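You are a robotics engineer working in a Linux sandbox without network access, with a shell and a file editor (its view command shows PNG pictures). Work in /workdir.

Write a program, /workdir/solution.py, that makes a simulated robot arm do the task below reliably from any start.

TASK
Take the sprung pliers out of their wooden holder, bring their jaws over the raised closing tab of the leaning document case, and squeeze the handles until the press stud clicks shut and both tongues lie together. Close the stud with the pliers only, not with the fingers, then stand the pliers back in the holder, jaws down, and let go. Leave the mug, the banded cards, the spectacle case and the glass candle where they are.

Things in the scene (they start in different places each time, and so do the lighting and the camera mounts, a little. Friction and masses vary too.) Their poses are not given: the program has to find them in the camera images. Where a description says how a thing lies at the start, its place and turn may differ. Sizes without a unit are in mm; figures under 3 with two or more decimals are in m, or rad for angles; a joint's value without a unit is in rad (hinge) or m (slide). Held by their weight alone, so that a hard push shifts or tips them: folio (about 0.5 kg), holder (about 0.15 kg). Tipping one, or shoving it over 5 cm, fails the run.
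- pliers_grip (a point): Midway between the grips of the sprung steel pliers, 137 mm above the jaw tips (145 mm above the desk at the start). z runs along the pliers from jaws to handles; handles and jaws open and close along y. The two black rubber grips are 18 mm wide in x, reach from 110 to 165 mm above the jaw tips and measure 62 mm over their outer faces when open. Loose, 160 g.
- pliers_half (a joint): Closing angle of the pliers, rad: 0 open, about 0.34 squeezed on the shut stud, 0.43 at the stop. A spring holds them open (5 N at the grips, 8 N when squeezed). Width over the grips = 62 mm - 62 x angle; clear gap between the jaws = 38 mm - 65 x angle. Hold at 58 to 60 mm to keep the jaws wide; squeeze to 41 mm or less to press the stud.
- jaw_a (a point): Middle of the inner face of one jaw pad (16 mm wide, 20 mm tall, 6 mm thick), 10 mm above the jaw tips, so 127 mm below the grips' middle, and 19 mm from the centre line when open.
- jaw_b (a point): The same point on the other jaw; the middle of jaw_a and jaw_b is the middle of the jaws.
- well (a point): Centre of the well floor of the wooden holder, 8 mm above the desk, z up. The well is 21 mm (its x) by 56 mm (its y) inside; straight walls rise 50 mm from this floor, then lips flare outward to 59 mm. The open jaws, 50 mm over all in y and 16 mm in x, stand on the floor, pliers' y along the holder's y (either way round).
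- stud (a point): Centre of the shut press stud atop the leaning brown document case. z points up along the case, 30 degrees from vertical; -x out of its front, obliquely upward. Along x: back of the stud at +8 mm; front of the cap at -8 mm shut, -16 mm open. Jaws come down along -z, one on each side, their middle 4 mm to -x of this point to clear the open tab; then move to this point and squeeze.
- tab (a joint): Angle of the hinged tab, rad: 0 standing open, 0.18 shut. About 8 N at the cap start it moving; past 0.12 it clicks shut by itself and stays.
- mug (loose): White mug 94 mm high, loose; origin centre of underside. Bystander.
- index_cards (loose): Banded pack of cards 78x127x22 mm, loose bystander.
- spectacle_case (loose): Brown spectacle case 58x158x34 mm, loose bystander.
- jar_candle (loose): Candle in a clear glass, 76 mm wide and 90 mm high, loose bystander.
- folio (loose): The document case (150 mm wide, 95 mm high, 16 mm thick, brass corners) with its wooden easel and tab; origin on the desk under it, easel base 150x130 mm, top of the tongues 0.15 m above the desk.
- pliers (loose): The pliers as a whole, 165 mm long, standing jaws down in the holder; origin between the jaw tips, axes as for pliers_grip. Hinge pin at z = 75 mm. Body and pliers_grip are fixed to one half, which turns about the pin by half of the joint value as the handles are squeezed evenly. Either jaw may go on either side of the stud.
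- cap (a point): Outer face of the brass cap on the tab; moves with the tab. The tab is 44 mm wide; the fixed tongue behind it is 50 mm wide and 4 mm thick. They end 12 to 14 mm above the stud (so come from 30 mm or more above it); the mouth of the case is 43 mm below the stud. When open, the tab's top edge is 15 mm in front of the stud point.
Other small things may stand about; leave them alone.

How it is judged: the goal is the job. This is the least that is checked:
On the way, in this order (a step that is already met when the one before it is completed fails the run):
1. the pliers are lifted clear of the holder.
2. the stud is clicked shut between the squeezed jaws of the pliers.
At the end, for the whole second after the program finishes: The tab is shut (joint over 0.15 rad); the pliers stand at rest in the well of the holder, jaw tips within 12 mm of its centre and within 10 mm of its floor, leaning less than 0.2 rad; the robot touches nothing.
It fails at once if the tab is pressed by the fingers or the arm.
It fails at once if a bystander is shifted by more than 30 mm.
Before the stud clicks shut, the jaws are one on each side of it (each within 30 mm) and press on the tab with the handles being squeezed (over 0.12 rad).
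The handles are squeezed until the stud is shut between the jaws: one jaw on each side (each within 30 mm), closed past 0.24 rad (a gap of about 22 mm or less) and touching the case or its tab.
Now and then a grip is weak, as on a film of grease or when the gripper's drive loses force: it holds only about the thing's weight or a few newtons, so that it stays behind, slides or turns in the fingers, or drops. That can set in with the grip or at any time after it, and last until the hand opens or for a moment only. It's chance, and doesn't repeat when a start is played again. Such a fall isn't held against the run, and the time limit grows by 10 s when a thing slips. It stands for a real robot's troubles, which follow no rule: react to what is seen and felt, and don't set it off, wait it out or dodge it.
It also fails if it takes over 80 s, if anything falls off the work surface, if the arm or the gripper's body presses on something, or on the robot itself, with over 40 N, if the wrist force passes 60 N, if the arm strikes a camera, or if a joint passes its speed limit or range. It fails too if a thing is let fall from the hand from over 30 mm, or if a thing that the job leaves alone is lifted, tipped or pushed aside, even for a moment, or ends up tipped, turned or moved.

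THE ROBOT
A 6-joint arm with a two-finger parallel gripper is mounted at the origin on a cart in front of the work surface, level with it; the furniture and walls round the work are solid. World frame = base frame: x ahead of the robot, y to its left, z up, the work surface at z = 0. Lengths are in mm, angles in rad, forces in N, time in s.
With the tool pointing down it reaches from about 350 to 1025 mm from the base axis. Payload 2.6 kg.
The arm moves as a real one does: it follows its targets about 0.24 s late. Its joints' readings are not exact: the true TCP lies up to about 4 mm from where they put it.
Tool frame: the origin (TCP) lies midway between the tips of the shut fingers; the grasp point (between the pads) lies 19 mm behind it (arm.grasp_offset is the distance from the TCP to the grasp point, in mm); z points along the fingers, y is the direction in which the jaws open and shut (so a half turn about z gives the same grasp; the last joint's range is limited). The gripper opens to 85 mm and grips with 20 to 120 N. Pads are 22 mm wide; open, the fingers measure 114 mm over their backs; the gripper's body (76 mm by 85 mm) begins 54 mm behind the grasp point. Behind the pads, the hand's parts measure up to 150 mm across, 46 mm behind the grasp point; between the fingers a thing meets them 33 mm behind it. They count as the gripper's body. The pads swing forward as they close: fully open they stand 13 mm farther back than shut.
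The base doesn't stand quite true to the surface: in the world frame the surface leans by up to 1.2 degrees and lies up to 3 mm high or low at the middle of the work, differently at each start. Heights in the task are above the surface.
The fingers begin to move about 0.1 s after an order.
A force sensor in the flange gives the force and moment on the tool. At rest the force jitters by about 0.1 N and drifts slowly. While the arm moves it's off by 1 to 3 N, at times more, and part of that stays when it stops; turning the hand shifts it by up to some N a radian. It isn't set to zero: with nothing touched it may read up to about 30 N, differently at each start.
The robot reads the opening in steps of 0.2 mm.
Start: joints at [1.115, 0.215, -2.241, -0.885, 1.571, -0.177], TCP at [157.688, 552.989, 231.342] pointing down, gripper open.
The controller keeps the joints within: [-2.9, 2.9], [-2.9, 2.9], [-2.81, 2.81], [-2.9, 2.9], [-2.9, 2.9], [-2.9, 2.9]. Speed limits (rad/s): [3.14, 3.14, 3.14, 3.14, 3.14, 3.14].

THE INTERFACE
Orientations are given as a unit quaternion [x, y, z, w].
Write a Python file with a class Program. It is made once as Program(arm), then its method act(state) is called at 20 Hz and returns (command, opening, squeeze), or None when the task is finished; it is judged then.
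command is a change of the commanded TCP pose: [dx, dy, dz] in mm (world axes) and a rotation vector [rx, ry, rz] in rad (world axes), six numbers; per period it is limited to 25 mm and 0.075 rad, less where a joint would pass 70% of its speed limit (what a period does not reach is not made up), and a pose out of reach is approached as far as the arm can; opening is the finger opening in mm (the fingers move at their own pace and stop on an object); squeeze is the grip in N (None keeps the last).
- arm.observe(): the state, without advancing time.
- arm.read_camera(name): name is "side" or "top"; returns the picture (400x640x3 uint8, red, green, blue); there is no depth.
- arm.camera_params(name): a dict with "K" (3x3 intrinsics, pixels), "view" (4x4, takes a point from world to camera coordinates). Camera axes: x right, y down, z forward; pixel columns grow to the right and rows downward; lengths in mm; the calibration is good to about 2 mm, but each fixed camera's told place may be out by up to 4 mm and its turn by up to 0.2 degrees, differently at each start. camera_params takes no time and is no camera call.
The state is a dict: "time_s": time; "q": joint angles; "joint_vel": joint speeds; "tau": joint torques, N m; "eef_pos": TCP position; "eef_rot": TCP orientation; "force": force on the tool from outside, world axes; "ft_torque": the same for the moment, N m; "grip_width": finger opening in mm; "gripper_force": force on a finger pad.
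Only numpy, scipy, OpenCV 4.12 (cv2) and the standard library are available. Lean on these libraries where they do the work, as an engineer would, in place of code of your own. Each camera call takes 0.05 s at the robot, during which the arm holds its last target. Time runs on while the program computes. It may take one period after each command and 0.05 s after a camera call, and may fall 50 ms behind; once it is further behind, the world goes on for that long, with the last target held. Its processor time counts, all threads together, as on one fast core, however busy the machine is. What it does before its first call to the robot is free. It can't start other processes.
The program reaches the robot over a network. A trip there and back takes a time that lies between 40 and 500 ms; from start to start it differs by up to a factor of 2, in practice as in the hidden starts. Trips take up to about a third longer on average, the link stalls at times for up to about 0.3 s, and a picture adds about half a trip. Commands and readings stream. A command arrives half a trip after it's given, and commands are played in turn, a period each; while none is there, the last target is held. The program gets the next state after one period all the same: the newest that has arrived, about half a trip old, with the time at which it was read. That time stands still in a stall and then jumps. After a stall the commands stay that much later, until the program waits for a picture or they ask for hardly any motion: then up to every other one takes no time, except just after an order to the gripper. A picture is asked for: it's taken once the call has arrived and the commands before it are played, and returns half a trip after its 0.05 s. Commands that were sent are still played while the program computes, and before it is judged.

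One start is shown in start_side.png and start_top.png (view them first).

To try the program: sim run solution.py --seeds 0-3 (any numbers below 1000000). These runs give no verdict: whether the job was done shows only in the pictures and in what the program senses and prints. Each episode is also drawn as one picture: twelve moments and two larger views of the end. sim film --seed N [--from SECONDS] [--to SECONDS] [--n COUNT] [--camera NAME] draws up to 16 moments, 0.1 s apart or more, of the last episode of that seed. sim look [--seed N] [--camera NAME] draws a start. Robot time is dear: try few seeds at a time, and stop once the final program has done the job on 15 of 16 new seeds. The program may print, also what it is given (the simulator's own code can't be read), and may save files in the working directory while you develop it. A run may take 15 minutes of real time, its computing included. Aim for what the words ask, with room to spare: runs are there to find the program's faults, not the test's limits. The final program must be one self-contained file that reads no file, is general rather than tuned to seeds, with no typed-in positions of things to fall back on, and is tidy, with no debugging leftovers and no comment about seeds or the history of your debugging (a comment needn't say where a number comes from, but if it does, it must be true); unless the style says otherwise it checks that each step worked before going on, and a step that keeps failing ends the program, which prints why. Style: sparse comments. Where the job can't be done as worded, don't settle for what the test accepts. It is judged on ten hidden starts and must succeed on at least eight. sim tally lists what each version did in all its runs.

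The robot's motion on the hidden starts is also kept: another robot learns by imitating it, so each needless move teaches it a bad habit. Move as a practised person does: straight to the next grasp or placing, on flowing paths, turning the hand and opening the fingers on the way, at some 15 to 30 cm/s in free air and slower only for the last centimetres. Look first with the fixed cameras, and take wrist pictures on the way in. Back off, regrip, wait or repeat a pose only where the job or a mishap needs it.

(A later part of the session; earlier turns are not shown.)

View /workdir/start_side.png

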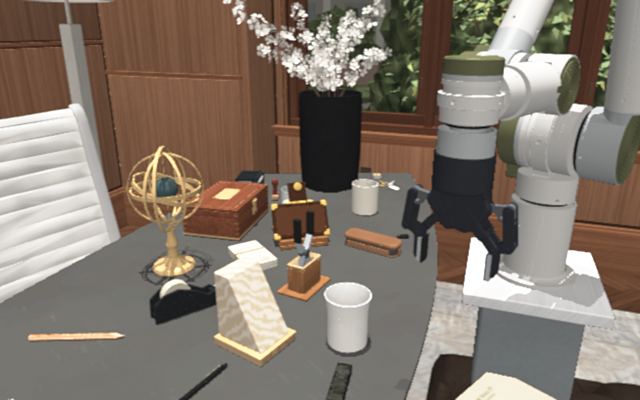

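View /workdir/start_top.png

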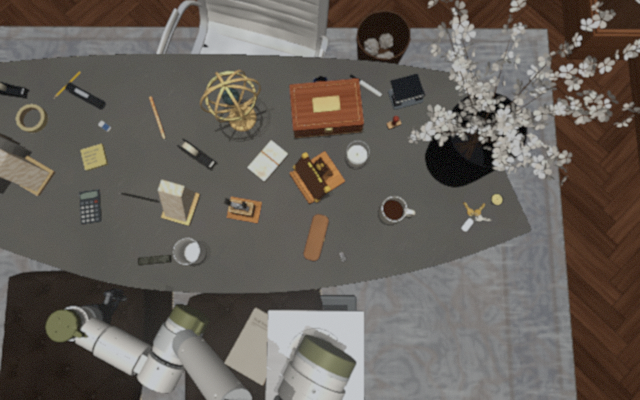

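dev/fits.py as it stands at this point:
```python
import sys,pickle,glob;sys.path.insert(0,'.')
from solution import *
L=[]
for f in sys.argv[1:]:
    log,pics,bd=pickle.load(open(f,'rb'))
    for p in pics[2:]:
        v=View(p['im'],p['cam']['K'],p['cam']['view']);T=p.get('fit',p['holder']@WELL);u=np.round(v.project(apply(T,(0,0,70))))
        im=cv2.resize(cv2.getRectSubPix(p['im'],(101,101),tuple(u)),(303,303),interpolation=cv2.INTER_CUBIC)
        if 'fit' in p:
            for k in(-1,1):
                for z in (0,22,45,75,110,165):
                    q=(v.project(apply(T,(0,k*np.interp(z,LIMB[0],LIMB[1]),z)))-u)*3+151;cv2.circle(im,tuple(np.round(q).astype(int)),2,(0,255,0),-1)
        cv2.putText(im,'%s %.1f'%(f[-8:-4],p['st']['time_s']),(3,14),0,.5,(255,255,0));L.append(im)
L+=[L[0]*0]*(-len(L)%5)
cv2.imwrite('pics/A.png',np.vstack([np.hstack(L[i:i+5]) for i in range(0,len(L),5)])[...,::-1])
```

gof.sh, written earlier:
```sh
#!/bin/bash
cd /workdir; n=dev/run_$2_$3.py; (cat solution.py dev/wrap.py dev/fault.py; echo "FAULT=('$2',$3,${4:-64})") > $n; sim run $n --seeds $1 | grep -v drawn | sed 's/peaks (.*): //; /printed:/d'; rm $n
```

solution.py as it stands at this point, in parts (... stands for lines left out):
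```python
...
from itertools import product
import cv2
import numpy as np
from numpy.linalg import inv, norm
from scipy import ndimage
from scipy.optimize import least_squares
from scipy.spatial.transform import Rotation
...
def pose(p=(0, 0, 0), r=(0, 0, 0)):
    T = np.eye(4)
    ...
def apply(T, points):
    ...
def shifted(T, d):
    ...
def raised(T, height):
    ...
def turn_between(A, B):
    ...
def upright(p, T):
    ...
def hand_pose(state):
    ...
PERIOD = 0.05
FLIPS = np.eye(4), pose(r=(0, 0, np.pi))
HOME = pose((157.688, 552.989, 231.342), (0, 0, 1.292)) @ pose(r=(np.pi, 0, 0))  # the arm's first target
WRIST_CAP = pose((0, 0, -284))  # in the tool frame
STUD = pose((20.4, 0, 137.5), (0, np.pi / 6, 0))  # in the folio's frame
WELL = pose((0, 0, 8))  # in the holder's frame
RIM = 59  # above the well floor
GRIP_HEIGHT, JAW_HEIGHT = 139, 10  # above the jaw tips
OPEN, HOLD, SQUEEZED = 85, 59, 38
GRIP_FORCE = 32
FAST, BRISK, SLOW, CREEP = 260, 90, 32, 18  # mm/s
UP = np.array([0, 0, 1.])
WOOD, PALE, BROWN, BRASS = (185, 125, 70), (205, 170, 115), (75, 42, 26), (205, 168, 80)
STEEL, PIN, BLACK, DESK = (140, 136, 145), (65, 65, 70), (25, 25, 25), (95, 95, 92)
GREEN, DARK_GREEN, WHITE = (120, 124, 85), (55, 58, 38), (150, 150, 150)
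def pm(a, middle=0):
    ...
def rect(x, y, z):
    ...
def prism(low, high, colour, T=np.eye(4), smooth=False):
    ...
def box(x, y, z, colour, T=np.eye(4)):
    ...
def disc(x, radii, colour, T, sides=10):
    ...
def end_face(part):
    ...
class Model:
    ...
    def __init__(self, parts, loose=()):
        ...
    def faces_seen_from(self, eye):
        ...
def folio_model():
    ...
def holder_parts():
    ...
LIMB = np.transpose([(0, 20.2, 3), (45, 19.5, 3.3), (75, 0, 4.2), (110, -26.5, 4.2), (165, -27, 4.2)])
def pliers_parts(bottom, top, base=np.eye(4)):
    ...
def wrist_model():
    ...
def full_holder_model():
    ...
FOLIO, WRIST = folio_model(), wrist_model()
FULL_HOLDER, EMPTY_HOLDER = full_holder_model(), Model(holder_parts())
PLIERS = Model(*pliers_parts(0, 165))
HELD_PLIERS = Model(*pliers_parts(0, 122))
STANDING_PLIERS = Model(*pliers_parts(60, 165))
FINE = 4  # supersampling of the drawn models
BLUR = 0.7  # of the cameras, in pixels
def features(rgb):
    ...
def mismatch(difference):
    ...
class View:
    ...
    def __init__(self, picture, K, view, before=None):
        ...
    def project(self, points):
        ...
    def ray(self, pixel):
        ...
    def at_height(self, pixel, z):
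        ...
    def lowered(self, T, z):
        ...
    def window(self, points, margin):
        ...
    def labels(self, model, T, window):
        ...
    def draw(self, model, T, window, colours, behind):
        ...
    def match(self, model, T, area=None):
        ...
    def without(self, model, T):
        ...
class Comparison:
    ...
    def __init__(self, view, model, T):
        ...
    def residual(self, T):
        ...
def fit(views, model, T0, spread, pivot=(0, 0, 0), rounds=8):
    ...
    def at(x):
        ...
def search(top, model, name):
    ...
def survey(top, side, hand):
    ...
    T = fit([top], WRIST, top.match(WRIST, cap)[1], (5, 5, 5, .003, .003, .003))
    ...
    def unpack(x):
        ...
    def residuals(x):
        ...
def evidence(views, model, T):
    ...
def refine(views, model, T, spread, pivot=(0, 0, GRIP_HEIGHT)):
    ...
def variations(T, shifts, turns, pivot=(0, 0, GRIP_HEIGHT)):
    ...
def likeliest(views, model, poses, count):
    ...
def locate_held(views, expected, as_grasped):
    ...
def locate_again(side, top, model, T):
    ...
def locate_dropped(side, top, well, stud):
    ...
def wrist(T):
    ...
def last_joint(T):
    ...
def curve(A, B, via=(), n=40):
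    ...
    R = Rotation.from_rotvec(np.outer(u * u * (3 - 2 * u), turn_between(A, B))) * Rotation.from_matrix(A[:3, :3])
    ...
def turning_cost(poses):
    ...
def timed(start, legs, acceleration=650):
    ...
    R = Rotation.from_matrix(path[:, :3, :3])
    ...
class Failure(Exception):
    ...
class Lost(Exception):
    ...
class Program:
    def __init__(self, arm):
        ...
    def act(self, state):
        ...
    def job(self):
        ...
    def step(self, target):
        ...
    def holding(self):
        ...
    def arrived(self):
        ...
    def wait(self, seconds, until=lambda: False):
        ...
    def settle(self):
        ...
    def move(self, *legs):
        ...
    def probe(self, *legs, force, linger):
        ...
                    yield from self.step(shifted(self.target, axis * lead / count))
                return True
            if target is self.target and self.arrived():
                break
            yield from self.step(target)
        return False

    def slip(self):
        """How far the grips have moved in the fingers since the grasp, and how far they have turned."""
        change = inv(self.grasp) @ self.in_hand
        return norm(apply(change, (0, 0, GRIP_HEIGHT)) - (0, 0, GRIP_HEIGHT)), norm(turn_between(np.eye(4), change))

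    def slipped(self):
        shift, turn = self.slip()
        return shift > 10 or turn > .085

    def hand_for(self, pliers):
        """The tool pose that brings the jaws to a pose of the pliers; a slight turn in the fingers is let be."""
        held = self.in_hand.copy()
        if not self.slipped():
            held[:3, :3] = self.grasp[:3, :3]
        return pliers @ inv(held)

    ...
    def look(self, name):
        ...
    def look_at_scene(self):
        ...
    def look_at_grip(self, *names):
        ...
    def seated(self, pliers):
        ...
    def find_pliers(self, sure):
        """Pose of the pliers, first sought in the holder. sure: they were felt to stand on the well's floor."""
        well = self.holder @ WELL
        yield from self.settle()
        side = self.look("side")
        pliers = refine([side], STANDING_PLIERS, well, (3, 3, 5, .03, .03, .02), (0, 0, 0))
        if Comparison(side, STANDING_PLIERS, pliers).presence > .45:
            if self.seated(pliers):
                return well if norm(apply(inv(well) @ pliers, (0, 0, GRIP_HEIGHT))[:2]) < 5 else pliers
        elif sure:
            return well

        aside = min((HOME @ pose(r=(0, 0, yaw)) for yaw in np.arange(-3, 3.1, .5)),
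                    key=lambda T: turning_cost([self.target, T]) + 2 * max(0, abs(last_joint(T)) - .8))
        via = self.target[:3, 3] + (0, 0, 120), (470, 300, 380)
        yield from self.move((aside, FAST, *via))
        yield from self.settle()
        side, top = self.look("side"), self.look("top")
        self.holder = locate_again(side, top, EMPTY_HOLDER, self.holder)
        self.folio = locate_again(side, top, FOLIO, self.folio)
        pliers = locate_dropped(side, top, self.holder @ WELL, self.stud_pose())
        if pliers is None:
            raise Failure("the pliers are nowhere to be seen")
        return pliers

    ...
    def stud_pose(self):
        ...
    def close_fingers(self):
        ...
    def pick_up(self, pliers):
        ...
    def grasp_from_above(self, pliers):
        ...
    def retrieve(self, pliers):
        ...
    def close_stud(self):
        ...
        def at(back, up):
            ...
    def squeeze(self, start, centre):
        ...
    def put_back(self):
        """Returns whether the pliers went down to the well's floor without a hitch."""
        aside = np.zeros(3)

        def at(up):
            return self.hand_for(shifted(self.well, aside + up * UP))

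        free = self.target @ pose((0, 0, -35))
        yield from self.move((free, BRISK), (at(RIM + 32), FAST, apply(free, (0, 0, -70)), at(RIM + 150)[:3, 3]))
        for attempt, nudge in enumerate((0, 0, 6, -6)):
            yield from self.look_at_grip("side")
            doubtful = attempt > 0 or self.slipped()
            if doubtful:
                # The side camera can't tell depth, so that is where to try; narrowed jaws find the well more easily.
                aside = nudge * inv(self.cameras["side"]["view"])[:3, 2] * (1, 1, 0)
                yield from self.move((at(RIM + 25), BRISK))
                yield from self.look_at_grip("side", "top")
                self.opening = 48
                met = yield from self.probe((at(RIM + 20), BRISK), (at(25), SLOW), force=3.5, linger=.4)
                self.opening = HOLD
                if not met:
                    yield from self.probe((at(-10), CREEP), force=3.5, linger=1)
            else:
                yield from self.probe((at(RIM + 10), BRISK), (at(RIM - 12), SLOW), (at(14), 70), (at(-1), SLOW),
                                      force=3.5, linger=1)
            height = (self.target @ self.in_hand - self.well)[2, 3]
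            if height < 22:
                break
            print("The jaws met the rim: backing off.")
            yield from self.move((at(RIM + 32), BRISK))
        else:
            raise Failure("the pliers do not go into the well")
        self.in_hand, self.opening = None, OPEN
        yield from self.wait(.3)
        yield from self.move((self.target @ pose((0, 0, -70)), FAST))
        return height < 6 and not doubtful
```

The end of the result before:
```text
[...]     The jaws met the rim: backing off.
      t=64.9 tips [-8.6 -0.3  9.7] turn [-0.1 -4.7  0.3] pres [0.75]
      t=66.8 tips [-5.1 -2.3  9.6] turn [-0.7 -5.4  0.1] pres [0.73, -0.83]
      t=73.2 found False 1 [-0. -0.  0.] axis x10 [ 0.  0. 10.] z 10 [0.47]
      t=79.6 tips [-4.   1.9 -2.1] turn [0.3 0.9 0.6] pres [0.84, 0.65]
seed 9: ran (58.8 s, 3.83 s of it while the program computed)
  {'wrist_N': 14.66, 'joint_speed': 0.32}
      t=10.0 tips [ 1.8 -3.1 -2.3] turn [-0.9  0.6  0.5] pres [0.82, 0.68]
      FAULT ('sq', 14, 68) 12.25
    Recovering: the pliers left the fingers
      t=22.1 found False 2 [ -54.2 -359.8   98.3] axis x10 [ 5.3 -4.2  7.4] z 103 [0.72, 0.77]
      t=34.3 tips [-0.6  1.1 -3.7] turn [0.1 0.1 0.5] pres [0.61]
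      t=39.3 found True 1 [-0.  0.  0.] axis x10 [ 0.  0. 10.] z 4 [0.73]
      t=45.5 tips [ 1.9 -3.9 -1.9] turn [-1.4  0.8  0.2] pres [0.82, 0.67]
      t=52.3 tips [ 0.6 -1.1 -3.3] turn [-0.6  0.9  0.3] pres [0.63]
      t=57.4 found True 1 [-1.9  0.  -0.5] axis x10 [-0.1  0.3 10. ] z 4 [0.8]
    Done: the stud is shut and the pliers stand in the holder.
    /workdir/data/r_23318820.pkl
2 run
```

```bash
cd /workdir; sim film --seed 8 --from 26 --to 74 --n 12 --camera top; sim film --seed 8 --from 33 --to 66 --n 12; python3 dev/fits.py data/r_{23189204,23247694}.pkl; ls -t pics | head -4
```

```text
picture: /workdir/pics/part_3_8.png
picture: /workdir/pics/part_4_8.png
A.png
part_4_8.png
part_3_8.png
film_52_9.png
```

View /workdir/pics/part_4_8.png

View /workdir/pics/A.png

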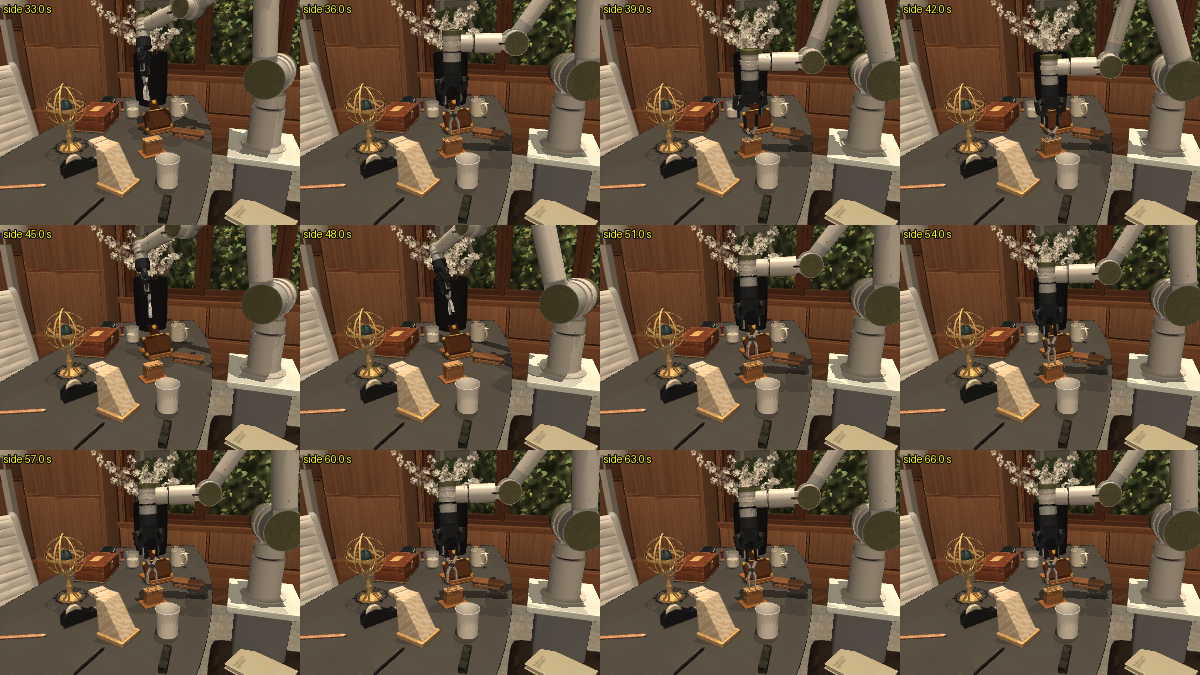

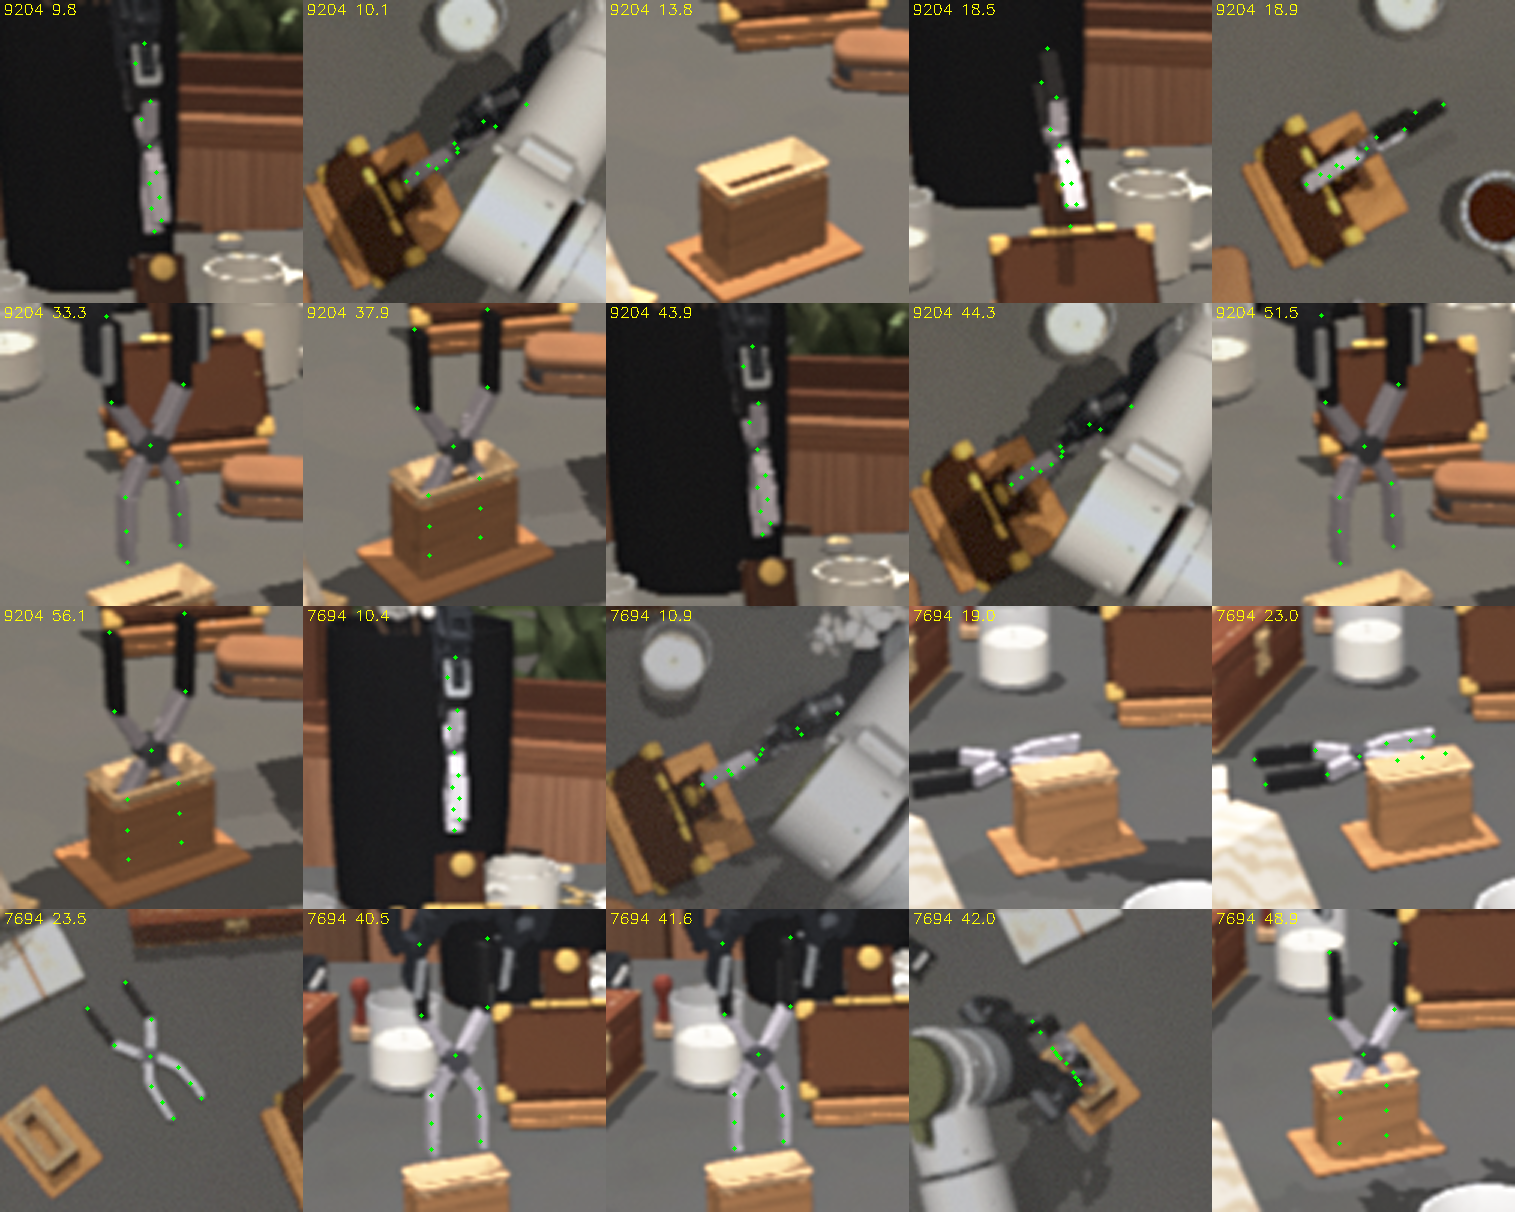

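```bash
cd /workdir; python3 - <<'E'
s=open('solution.py').read()
def cut(a,b,new):
    global s
    i=s.index(a);j=s.index(b,i) if b else len(s);s=s[:i]+new+s[j:]
def rep(a,b):
    global s
    assert a in s,a
    s=s.replace(a,b)
cut("        pliers = refine([side], STANDING_PLIERS","        aside = min(",'''        pliers = refine([side], STANDING_PLIERS, well, (5, 5, 1, .02, .02, .02), (0, 0, 0))
        seen = Comparison(side, STANDING_PLIERS, pliers).presence > .45
        if seen and self.seated(pliers):
            return pliers
        if sure and (self.shut or not seen) and pliers[2, 2] > np.cos(.16):
            return well

''')
rep("if sure and (self.shut or not seen) and pliers[2, 2] > np.cos(.16):","if sure and self.shut:")
cut("        for attempt, nudge in","                self.opening = 48",'''        for attempt, nudge in enumerate((0, 0, 6, -6)):
            planned = at(0)
            yield from self.look_at_grip("side")
            if norm((at(0) - planned)[:3, 3]) > 14:
                yield from self.move((at(RIM + 28), BRISK))
                yield from self.look_at_grip("side", "top")
            doubtful = attempt > 0 or self.slipped()
            if doubtful:
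                # The side camera can't tell depth, so that is where to try; narrowed jaws find the well more easily.
                aside = nudge * inv(self.cameras["side"]["view"])[:3, 2] * (1, 1, 0)
''')
cut("    def slip(self)","    def hand_for",'''    def slipped(self):
        change = inv(self.grasp) @ self.in_hand
        x, _, z = apply(change, (0, 0, GRIP_HEIGHT)) - (0, 0, GRIP_HEIGHT)
        return abs(x) > 12 or abs(z) > 10 or norm(turn_between(np.eye(4), change)) > .085

''')
open('solution.py','w').write(s)
E
sed -n '/^class Failure/,$p' solution.py; awk 'length>120' solution.py
```

```bash
cd /workdir; dev/gof.sh 8 sq 14 68; dev/gof.sh 10 lift 1 66;  dev/gof.sh 11 mid 12; dev/gof.sh 13 lift 12 70
```

```text
class Failure(Exception):
    """The job can't go on."""


class Lost(Exception):
    """The pliers are not in the hand."""


class Program:
    def __init__(self, arm):
        self.arm = arm
        self.state, self.target, self.opening = None, HOME, OPEN
        self.cameras = {name: arm.camera_params(name) for name in ("top", "side")}
        self.backdrops = {}
        self.holder = self.folio = None
        self.well = self.stud = None  # poses for the pliers, the way round that suits the wrist
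        self.grasp = pose((0, 0, GRIP_HEIGHT - arm.grasp_offset), (np.pi, 0, 0))  # the pliers in the tool frame
        self.in_hand = None  # the same as last seen, while they are held
        self.empty_periods = 0
        self.shut = False
        self.steps = self.job()

    def act(self, state):
        self.state = state
        try:
            target = next(self.steps, None)
        except Failure as why:
            print("Stopped:", why)
            return None
        if target is None:
            return None
        command = np.r_[(target - self.target)[:3, 3], turn_between(self.target, target)]
        self.target = target
        return command, self.opening, GRIP_FORCE

    def job(self):
        self.look_at_scene()
        pliers = self.holder @ WELL
        for _ in range(5):
            try:
                if self.seated(pliers):
                    yield from self.pick_up(pliers)
                    yield from self.close_stud()
                else:
                    yield from self.retrieve(pliers)
                sure = yield from self.put_back()
            except Lost as why:
                print("Recovering:", why)
                sure, self.in_hand = False, None
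                yield from self.move((self.target @ pose((0, 0, -50)), FAST))
            pliers = yield from self.find_pliers(sure)
            if self.shut and self.seated(pliers):
                print("Done: the stud is shut and the pliers stand in the holder.")
                return
        raise Failure("the pliers were taken up five times without finishing the job")

    # Motion and touch

    def step(self, target):
        yield target
        self.empty_periods = self.empty_periods + 1 if self.in_hand is not None and not self.holding() else 0
        if self.empty_periods > 4:
            raise Lost("the pliers left the fingers")

    def holding(self):
        return self.state["gripper_force"] > .3 or self.state["grip_width"] > HOLD + 1.5

    def arrived(self):
        near = norm(self.state["eef_pos"] - self.target[:3, 3]) < 4
        return near and np.abs(self.state["joint_vel"]).max() < .02

    def wait(self, seconds, until=lambda: False):
        for _ in range(round(seconds / PERIOD)):
            if until():
                break
            yield from self.step(self.target)
        return until()

    def settle(self):
        yield from self.wait(2, self.arrived)
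        if norm(self.state["eef_pos"] - self.target[:3, 3]) > 12:
            raise Failure("the arm does not reach its target")

    def move(self, *legs):
        for target in timed(self.target, legs):
            yield from self.step(target)

    def probe(self, *legs, force, linger):
        """Moves along the legs unless the tool meets something; then it stops where it was, and returns True."""
        before, end = [self.target, *(leg[0] for leg in legs)][-2:]
        rest, axis = self.state["force"], (before - end)[:3, 3] / norm((before - end)[:3, 3])
        for target in [*timed(self.target, legs), *[end] * round(linger / PERIOD)]:
            if (self.state["force"] - rest) @ axis > force:
                lead = max(0, (self.state["eef_pos"] - self.target[:3, 3]) @ axis)
                count = int(lead / 12) + 1
                for _ in range(count):
                    yield from self.step(shifted(self.target, axis * lead / count))
                return True
            if target is self.target and self.arrived():
                break
            yield from self.step(target)
        return False

    def slipped(self):
        change = inv(self.grasp) @ self.in_hand
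        x, _, z = apply(change, (0, 0, GRIP_HEIGHT)) - (0, 0, GRIP_HEIGHT)
        return abs(x) > 12 or abs(z) > 10 or norm(turn_between(np.eye(4), change)) > .085

    def hand_for(self, pliers):
        """The tool pose that brings the jaws to a pose of the pliers; a slight turn in the fingers is let be."""
        held = self.in_hand.copy()
        if not self.slipped():
            held[:3, :3] = self.grasp[:3, :3]
        return pliers @ inv(held)

    # Looking

    def look(self, name):
        camera = self.cameras[name]
        return View(self.arm.read_camera(name), camera["K"], camera["view"], self.backdrops.get(name))

    def look_at_scene(self):
        top, side = self.look("top"), self.look("side")
        self.holder, self.folio, views = survey(top, side, hand_pose(self.arm.observe()))
        for name, seen, view in zip(("top", "side"), (top, side), views):
            self.cameras[name] = {"K": seen.K, "view": view}
            self.backdrops[name] = View(seen.picture, seen.K, view).without(STANDING_PLIERS, self.holder @ WELL)

    def look_at_grip(self, *names):
        yield from self.settle()
        views = [self.look(name) for name in names]
        self.state = self.arm.observe()
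        if not self.holding():
            raise Lost("the pliers left the fingers")
        hand = hand_pose(self.state)
        self.in_hand = inv(hand) @ locate_held(views, hand @ self.in_hand, hand @ self.grasp)

    def seated(self, pliers):
        x, y, z = apply(inv(self.holder @ WELL), pliers[:3, 3])
        return np.hypot(x, y) < 10 and abs(z) < 7 and pliers[2, 2] > np.cos(.16)

    def find_pliers(self, sure):
        """Pose of the pliers, first sought in the holder. sure: they were felt to stand on the well's floor."""
        well = self.holder @ WELL
        yield from self.settle()
        side = self.look("side")
        pliers = refine([side], STANDING_PLIERS, well, (5, 5, 1, .02, .02, .02), (0, 0, 0))
        seen = Comparison(side, STANDING_PLIERS, pliers).presence > .45
        if seen and self.seated(pliers):
            return pliers
        if sure and self.shut:
            return well

        aside = min((HOME @ pose(r=(0, 0, yaw)) for yaw in np.arange(-3, 3.1, .5)),
                    key=lambda T: turning_cost([self.target, T]) + 2 * max(0, abs(last_joint(T)) - .8))
        via = self.target[:3, 3] + (0, 0, 120), (470, 300, 380)
        yield from self.move((aside, FAST, *via))
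        yield from self.settle()
        side, top = self.look("side"), self.look("top")
        self.holder = locate_again(side, top, EMPTY_HOLDER, self.holder)
        self.folio = locate_again(side, top, FOLIO, self.folio)
        pliers = locate_dropped(side, top, self.holder @ WELL, self.stud_pose())
        if pliers is None:
            raise Failure("the pliers are nowhere to be seen")
        return pliers

    # Steps of the job

    def stud_pose(self):
        """Pose of the pliers with the middle of their jaws at the stud."""
        return self.folio @ STUD @ pose((0, 0, -JAW_HEIGHT), (0, 0, np.pi / 2))

    def close_fingers(self):
        self.opening = HOLD
        yield from self.wait(1.5, lambda: self.state["grip_width"] < HOLD + 1.5)
        yield from self.wait(.1)
        if not self.holding():
            raise Lost("the fingers closed on nothing")
        self.in_hand = self.grasp

    def pick_up(self, pliers):
        to_hand = inv(self.grasp)
        first, second = min(product(FLIPS, FLIPS), key=lambda f: turning_cost(
            [self.target, pliers @ f[0] @ to_hand, self.stud_pose() @ f[1] @ to_hand]))
        self.well = upright((*pliers[:2, 3], (self.holder @ WELL)[2, 3]), pliers @ first)
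        self.stud = self.stud_pose() @ second
        self.opening = OPEN
        hand = pliers @ first @ to_hand
        over = hand @ pose((0, 0, -50))
        rise = min(70, norm((over - self.target)[:2, 3]) / 2)
        yield from self.move((over, FAST, apply(over, (0, 0, -rise))), (hand, BRISK))
        yield from self.wait(.2)
        yield from self.close_fingers()

    def grasp_from_above(self, pliers):
        """Tool pose that takes lying pliers by the middle of their grips, with the tips of the pads."""
        grips, across = apply(pliers, (0, 0, 137)), pliers[:3, 1]
        if abs(across[2]) > .7:
            raise Failure("the pliers lie on edge and can't be grasped")
        desk = (self.holder + self.folio)[2, 3] / 2
        if grips[2] < desk + 14 and abs(across[2]) < .2:
            grips[2], across = desk + 7, across * (1, 1, 0) / norm(across[:2])
        down = across * across[2] - UP
        down /= norm(down)
        hand = np.eye(4)
        hand[:3] = np.c_[np.cross(across, down), across, down, grips + 6 * down]
        return hand

    def retrieve(self, pliers):
        """Takes up pliers that are not in the well, so that they hang jaws down."""
        lying = pliers[2, 2] < .5
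        hand = self.grasp_from_above(pliers) if lying else pliers @ inv(self.grasp)
        if not 350 < norm(wrist(hand)) < 950:
            raise Failure("the pliers lie out of reach")
        options = []
        for hand in (hand @ flip for flip in FLIPS):
            # Lying pliers swing down between the pads, but friction stops them short of upright.
            sag = .35 * np.sign(hand[:3, 0] @ pliers[:3, 2]) * lying
            held = pose(r=(0, -sag, 0)) @ self.grasp
            options += [(hand, held, self.holder @ WELL @ flip) for flip in FLIPS]
        hand, held, self.well = min(options, key=lambda o: turning_cost([self.target, o[0], o[2] @ inv(o[1])]))

        self.opening = 78 if lying else OPEN
        over, near = (hand @ pose((0, 0, -back)) for back in ((150, 30) if lying else (90, 50)))
        yield from self.move((over, FAST, (*over[:2, 3], 330)), (near, BRISK))
        yield from self.settle()
        if (yield from self.probe((hand, CREEP if lying else SLOW), force=4, linger=1)):
            if norm((self.target - hand)[:3, 3]) > 9:
                raise Lost("the fingers met something on the way to the pliers")
            yield from self.move((self.target @ pose((0, 0, -8)), SLOW))
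            yield from self.wait(.3)
        yield from self.close_fingers()
        self.in_hand = held
        if lying:
            here, tips = self.target[:3, 3], pliers[:3, 3]
            up = upright(tips + 130 * UP, self.target) @ pose(r=(np.pi, 0, 0))
            yield from self.move((up, BRISK, here + 75 * UP, up[:3, 3] + .55 * (here - tips) * (1, 1, 0)),
                                 (raised(up, 100), FAST))
        else:
            yield from self.move((self.target @ pose((0, 0, -45)), BRISK))

    def close_stud(self):
        """Returns early, the pliers still in the hand, if they need a fresh grip."""
        axes = (self.folio @ STUD)[:3, :3]

        def at(back, up):
            return self.hand_for(shifted(self.stud, axes @ (back, 0, up)))

        clear = raised(self.target, RIM + 25)
        yield from self.move((raised(self.target, 25), BRISK), (clear, FAST),
                             (at(-5.5, 52), FAST, raised(clear, 110)[:3, 3], at(-5.5, 110)[:3, 3]))
        for back in (-5.5, -5.5, -9, -2):
            yield from self.look_at_grip("side", "top")
            if self.slipped():
                print("The pliers have slipped: taking a fresh grip.")
                return
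            if (yield from self.probe((at(back, 32), BRISK), (at(back, 3), SLOW), force=4, linger=.3)):
                print("A jaw met the tab: backing off.")
            else:
                self.shut, weak = yield from self.squeeze(at(back, 3), at(back + 4, 3))
                if self.shut:
                    return
                if weak:
                    print("The fingers could not squeeze the handles: taking a fresh grip.")
                    return
                print("Nothing was felt between the jaws: backing off.")
            yield from self.move((at(back, 52), BRISK))
        print("The jaws keep missing the stud: taking a fresh grip.")

    def squeeze(self, start, centre):
        """Squeezes and relaxes the handles. Returns whether the stud shut, and whether the fingers stalled."""
        clicked = shut = False
        for self.opening in [*np.linspace(HOLD, SQUEEZED, 16), *[SQUEEZED] * 24]:
            # The hand follows the tab as it gives way.
            yield from self.step(shifted(start, (centre - start)[:3, 3] * np.interp(self.opening, (45, 53), (1, 0))))
            width, force = self.state["grip_width"], self.state["gripper_force"]
            # The spring alone gives under 10 N, and the open tab keeps the handles over 46 mm apart.
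            clicked |= 44 < width < 52 and force > 10.5
            shut = width < 42.5 and (force > 17 or clicked and force > 11.5)
            if shut:
                break
        self.opening = HOLD
        yield from self.wait(.3)
        return shut, width > 42.5

    def put_back(self):
        """Returns whether the pliers went down to the well's floor without a hitch."""
        aside = np.zeros(3)

        def at(up):
            return self.hand_for(shifted(self.well, aside + up * UP))

        free = self.target @ pose((0, 0, -35))
        yield from self.move((free, BRISK), (at(RIM + 32), FAST, apply(free, (0, 0, -70)), at(RIM + 150)[:3, 3]))
        for attempt, nudge in enumerate((0, 0, 6, -6)):
            planned = at(0)
            yield from self.look_at_grip("side")
            if norm((at(0) - planned)[:3, 3]) > 14:
                yield from self.move((at(RIM + 28), BRISK))
                yield from self.look_at_grip("side", "top")
            doubtful = attempt > 0 or self.slipped()
            if doubtful:
                # The side camera can't tell depth, so that is where to try; narrowed jaws find the well more easily.
                aside = nudge * inv(self.cameras["side"]["view"])[:3, 2] * (1, 1, 0)
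                self.opening = 48
                met = yield from self.probe((at(RIM + 20), BRISK), (at(25), SLOW), force=3.5, linger=.4)
                self.opening = HOLD
                if not met:
                    yield from self.probe((at(-10), CREEP), force=3.5, linger=1)
            else:
                yield from self.probe((at(RIM + 10), BRISK), (at(RIM - 12), SLOW), (at(14), 70), (at(-1), SLOW),
                                      force=3.5, linger=1)
            height = (self.target @ self.in_hand - self.well)[2, 3]
            if height < 22:
                break
            print("The jaws met the rim: backing off.")
            yield from self.move((at(RIM + 32), BRISK))
        else:
            raise Failure("the pliers do not go into the well")
        self.in_hand, self.opening = None, OPEN
        yield from self.wait(.3)
        yield from self.move((self.target @ pose((0, 0, -70)), FAST))
        return height < 6 and not doubtful
```

```text
seed 8: ran (62.23 s, 3.67 s of it while the program computed)
  {'wrist_N': 18.23, 'joint_speed': 0.38}
      t=10.1 tips [-1.5  1.6 -2.3] turn [0.4 0.1 0.2] pres [0.84, 0.71]
      FAULT ('sq', 14, 68) 12.3333
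    Recovering: the pliers left the fingers
      t=22.5 found False 2 [-215.3  133.   105.6] axis x10 [ 5.2 -5.3  6.7] z 115 [0.46, 0.76]
      t=35.2 tips [-2.2 -9.  -4.3] turn [-3.7  2.9  1.5] pres [0.71]
      t=42.4 found False 1 [3.5 3.6 0.1] axis x10 [ 0.2 -0.3 10. ] z 10 [0.71]
      t=48.7 tips [-4.1  2.  -2.4] turn [ 0.8  2.2 -0. ] pres [0.84, 0.68]
      t=55.9 tips [ 3.5 -0.5 -1.8] turn [-0.5  0.5 -0.1] pres [0.75]
      t=60.8 found True 1 [1.7 4.4 0.6] axis x10 [ 0.1 -0.1 10. ] z 10 [0.63]
    Done: the stud is shut and the pliers stand in the holder.
    /workdir/data/r_23466073.pkl
1 run
seed 10: ran (24.26 s, 1.2 s of it while the program computed)
  {'wrist_N': 9.35, 'joint_speed': 0.33}
      FAULT ('lift', 1, 66) 7.6917
      t=11.4 tips [ 4.5  0.5 -3.7] turn [-0.  -1.3 -0.8] pres [0.8, 0.65]
      t=17.9 tips [ 0.6  3.3 -5.8] turn [ 1.3  0.3 -0.6] pres [0.77]
      t=22.8 found True 1 [-2.6  2.6  0. ] axis x10 [-0.1  0.1 10. ] z 7 [0.76]
    Done: the stud is shut and the pliers stand in the holder.
    /workdir/data/r_23495528.pkl
1 run
seed 11: ran (62.74 s, 3.52 s of it while the program computed)
  {'wrist_N': 19.55, 'joint_speed': 0.38}
      FAULT ('mid', 12, 64) 7.5
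    Recovering: the pliers left the fingers
      t=18.0 found False 2 [-176.4  195.4    3. ] axis x10 [ 2.2 -9.6  1.6] z 8 [0.77, 0.76]
      t=33.0 tips [43.7  0.5  0.5] turn [  0.1 -22.5   1.5] pres [0.67]
      t=39.9 found False 1 [-0.4  0.6 -1.1] axis x10 [-0.1 -0.2 10. ] z 4 [0.7]
      t=47.9 tips [ 0.8  2.6 -0.2] turn [ 0.7  0.5 -0.8] pres [0.79, 0.61]
      t=56.4 tips [ 0.   0.8 -0.6] turn [-0.2  0.3  1. ] pres [0.75]
      t=61.3 found True 1 [-3.   4.1 -1.9] axis x10 [-0.1  0.  10. ] z 3 [0.71]
    Done: the stud is shut and the pliers stand in the holder.
    /workdir/data/r_23560084.pkl
1 run
seed 13: ran (29.21 s, 1.32 s of it while the program computed)
  {'wrist_N': 10.05, 'joint_speed': 0.42}
      FAULT ('lift', 12, 70) 6.7333
    Recovering: the pliers left the fingers
      t=10.0 found False 1 [0.6 3.1 0.4] axis x10 [-0.1  0.1 10. ] z 9 [0.66]
      t=16.6 tips [-0.5  0.1 -1.9] turn [-0.4  0.1 -0.2] pres [0.83, 0.72]
      t=22.9 tips [-7.5 -0.1 -2.6] turn [-0.3  3.4 -1.3] pres [0.76]
      t=27.7 found True 1 [-1.2  4.  -0.6] axis x10 [ 0.   0.1 10. ] z 8 [0.68]
    Done: the stud is shut and the pliers stand in the holder.
    /workdir/data/r_23589815.pkl
1 run
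```

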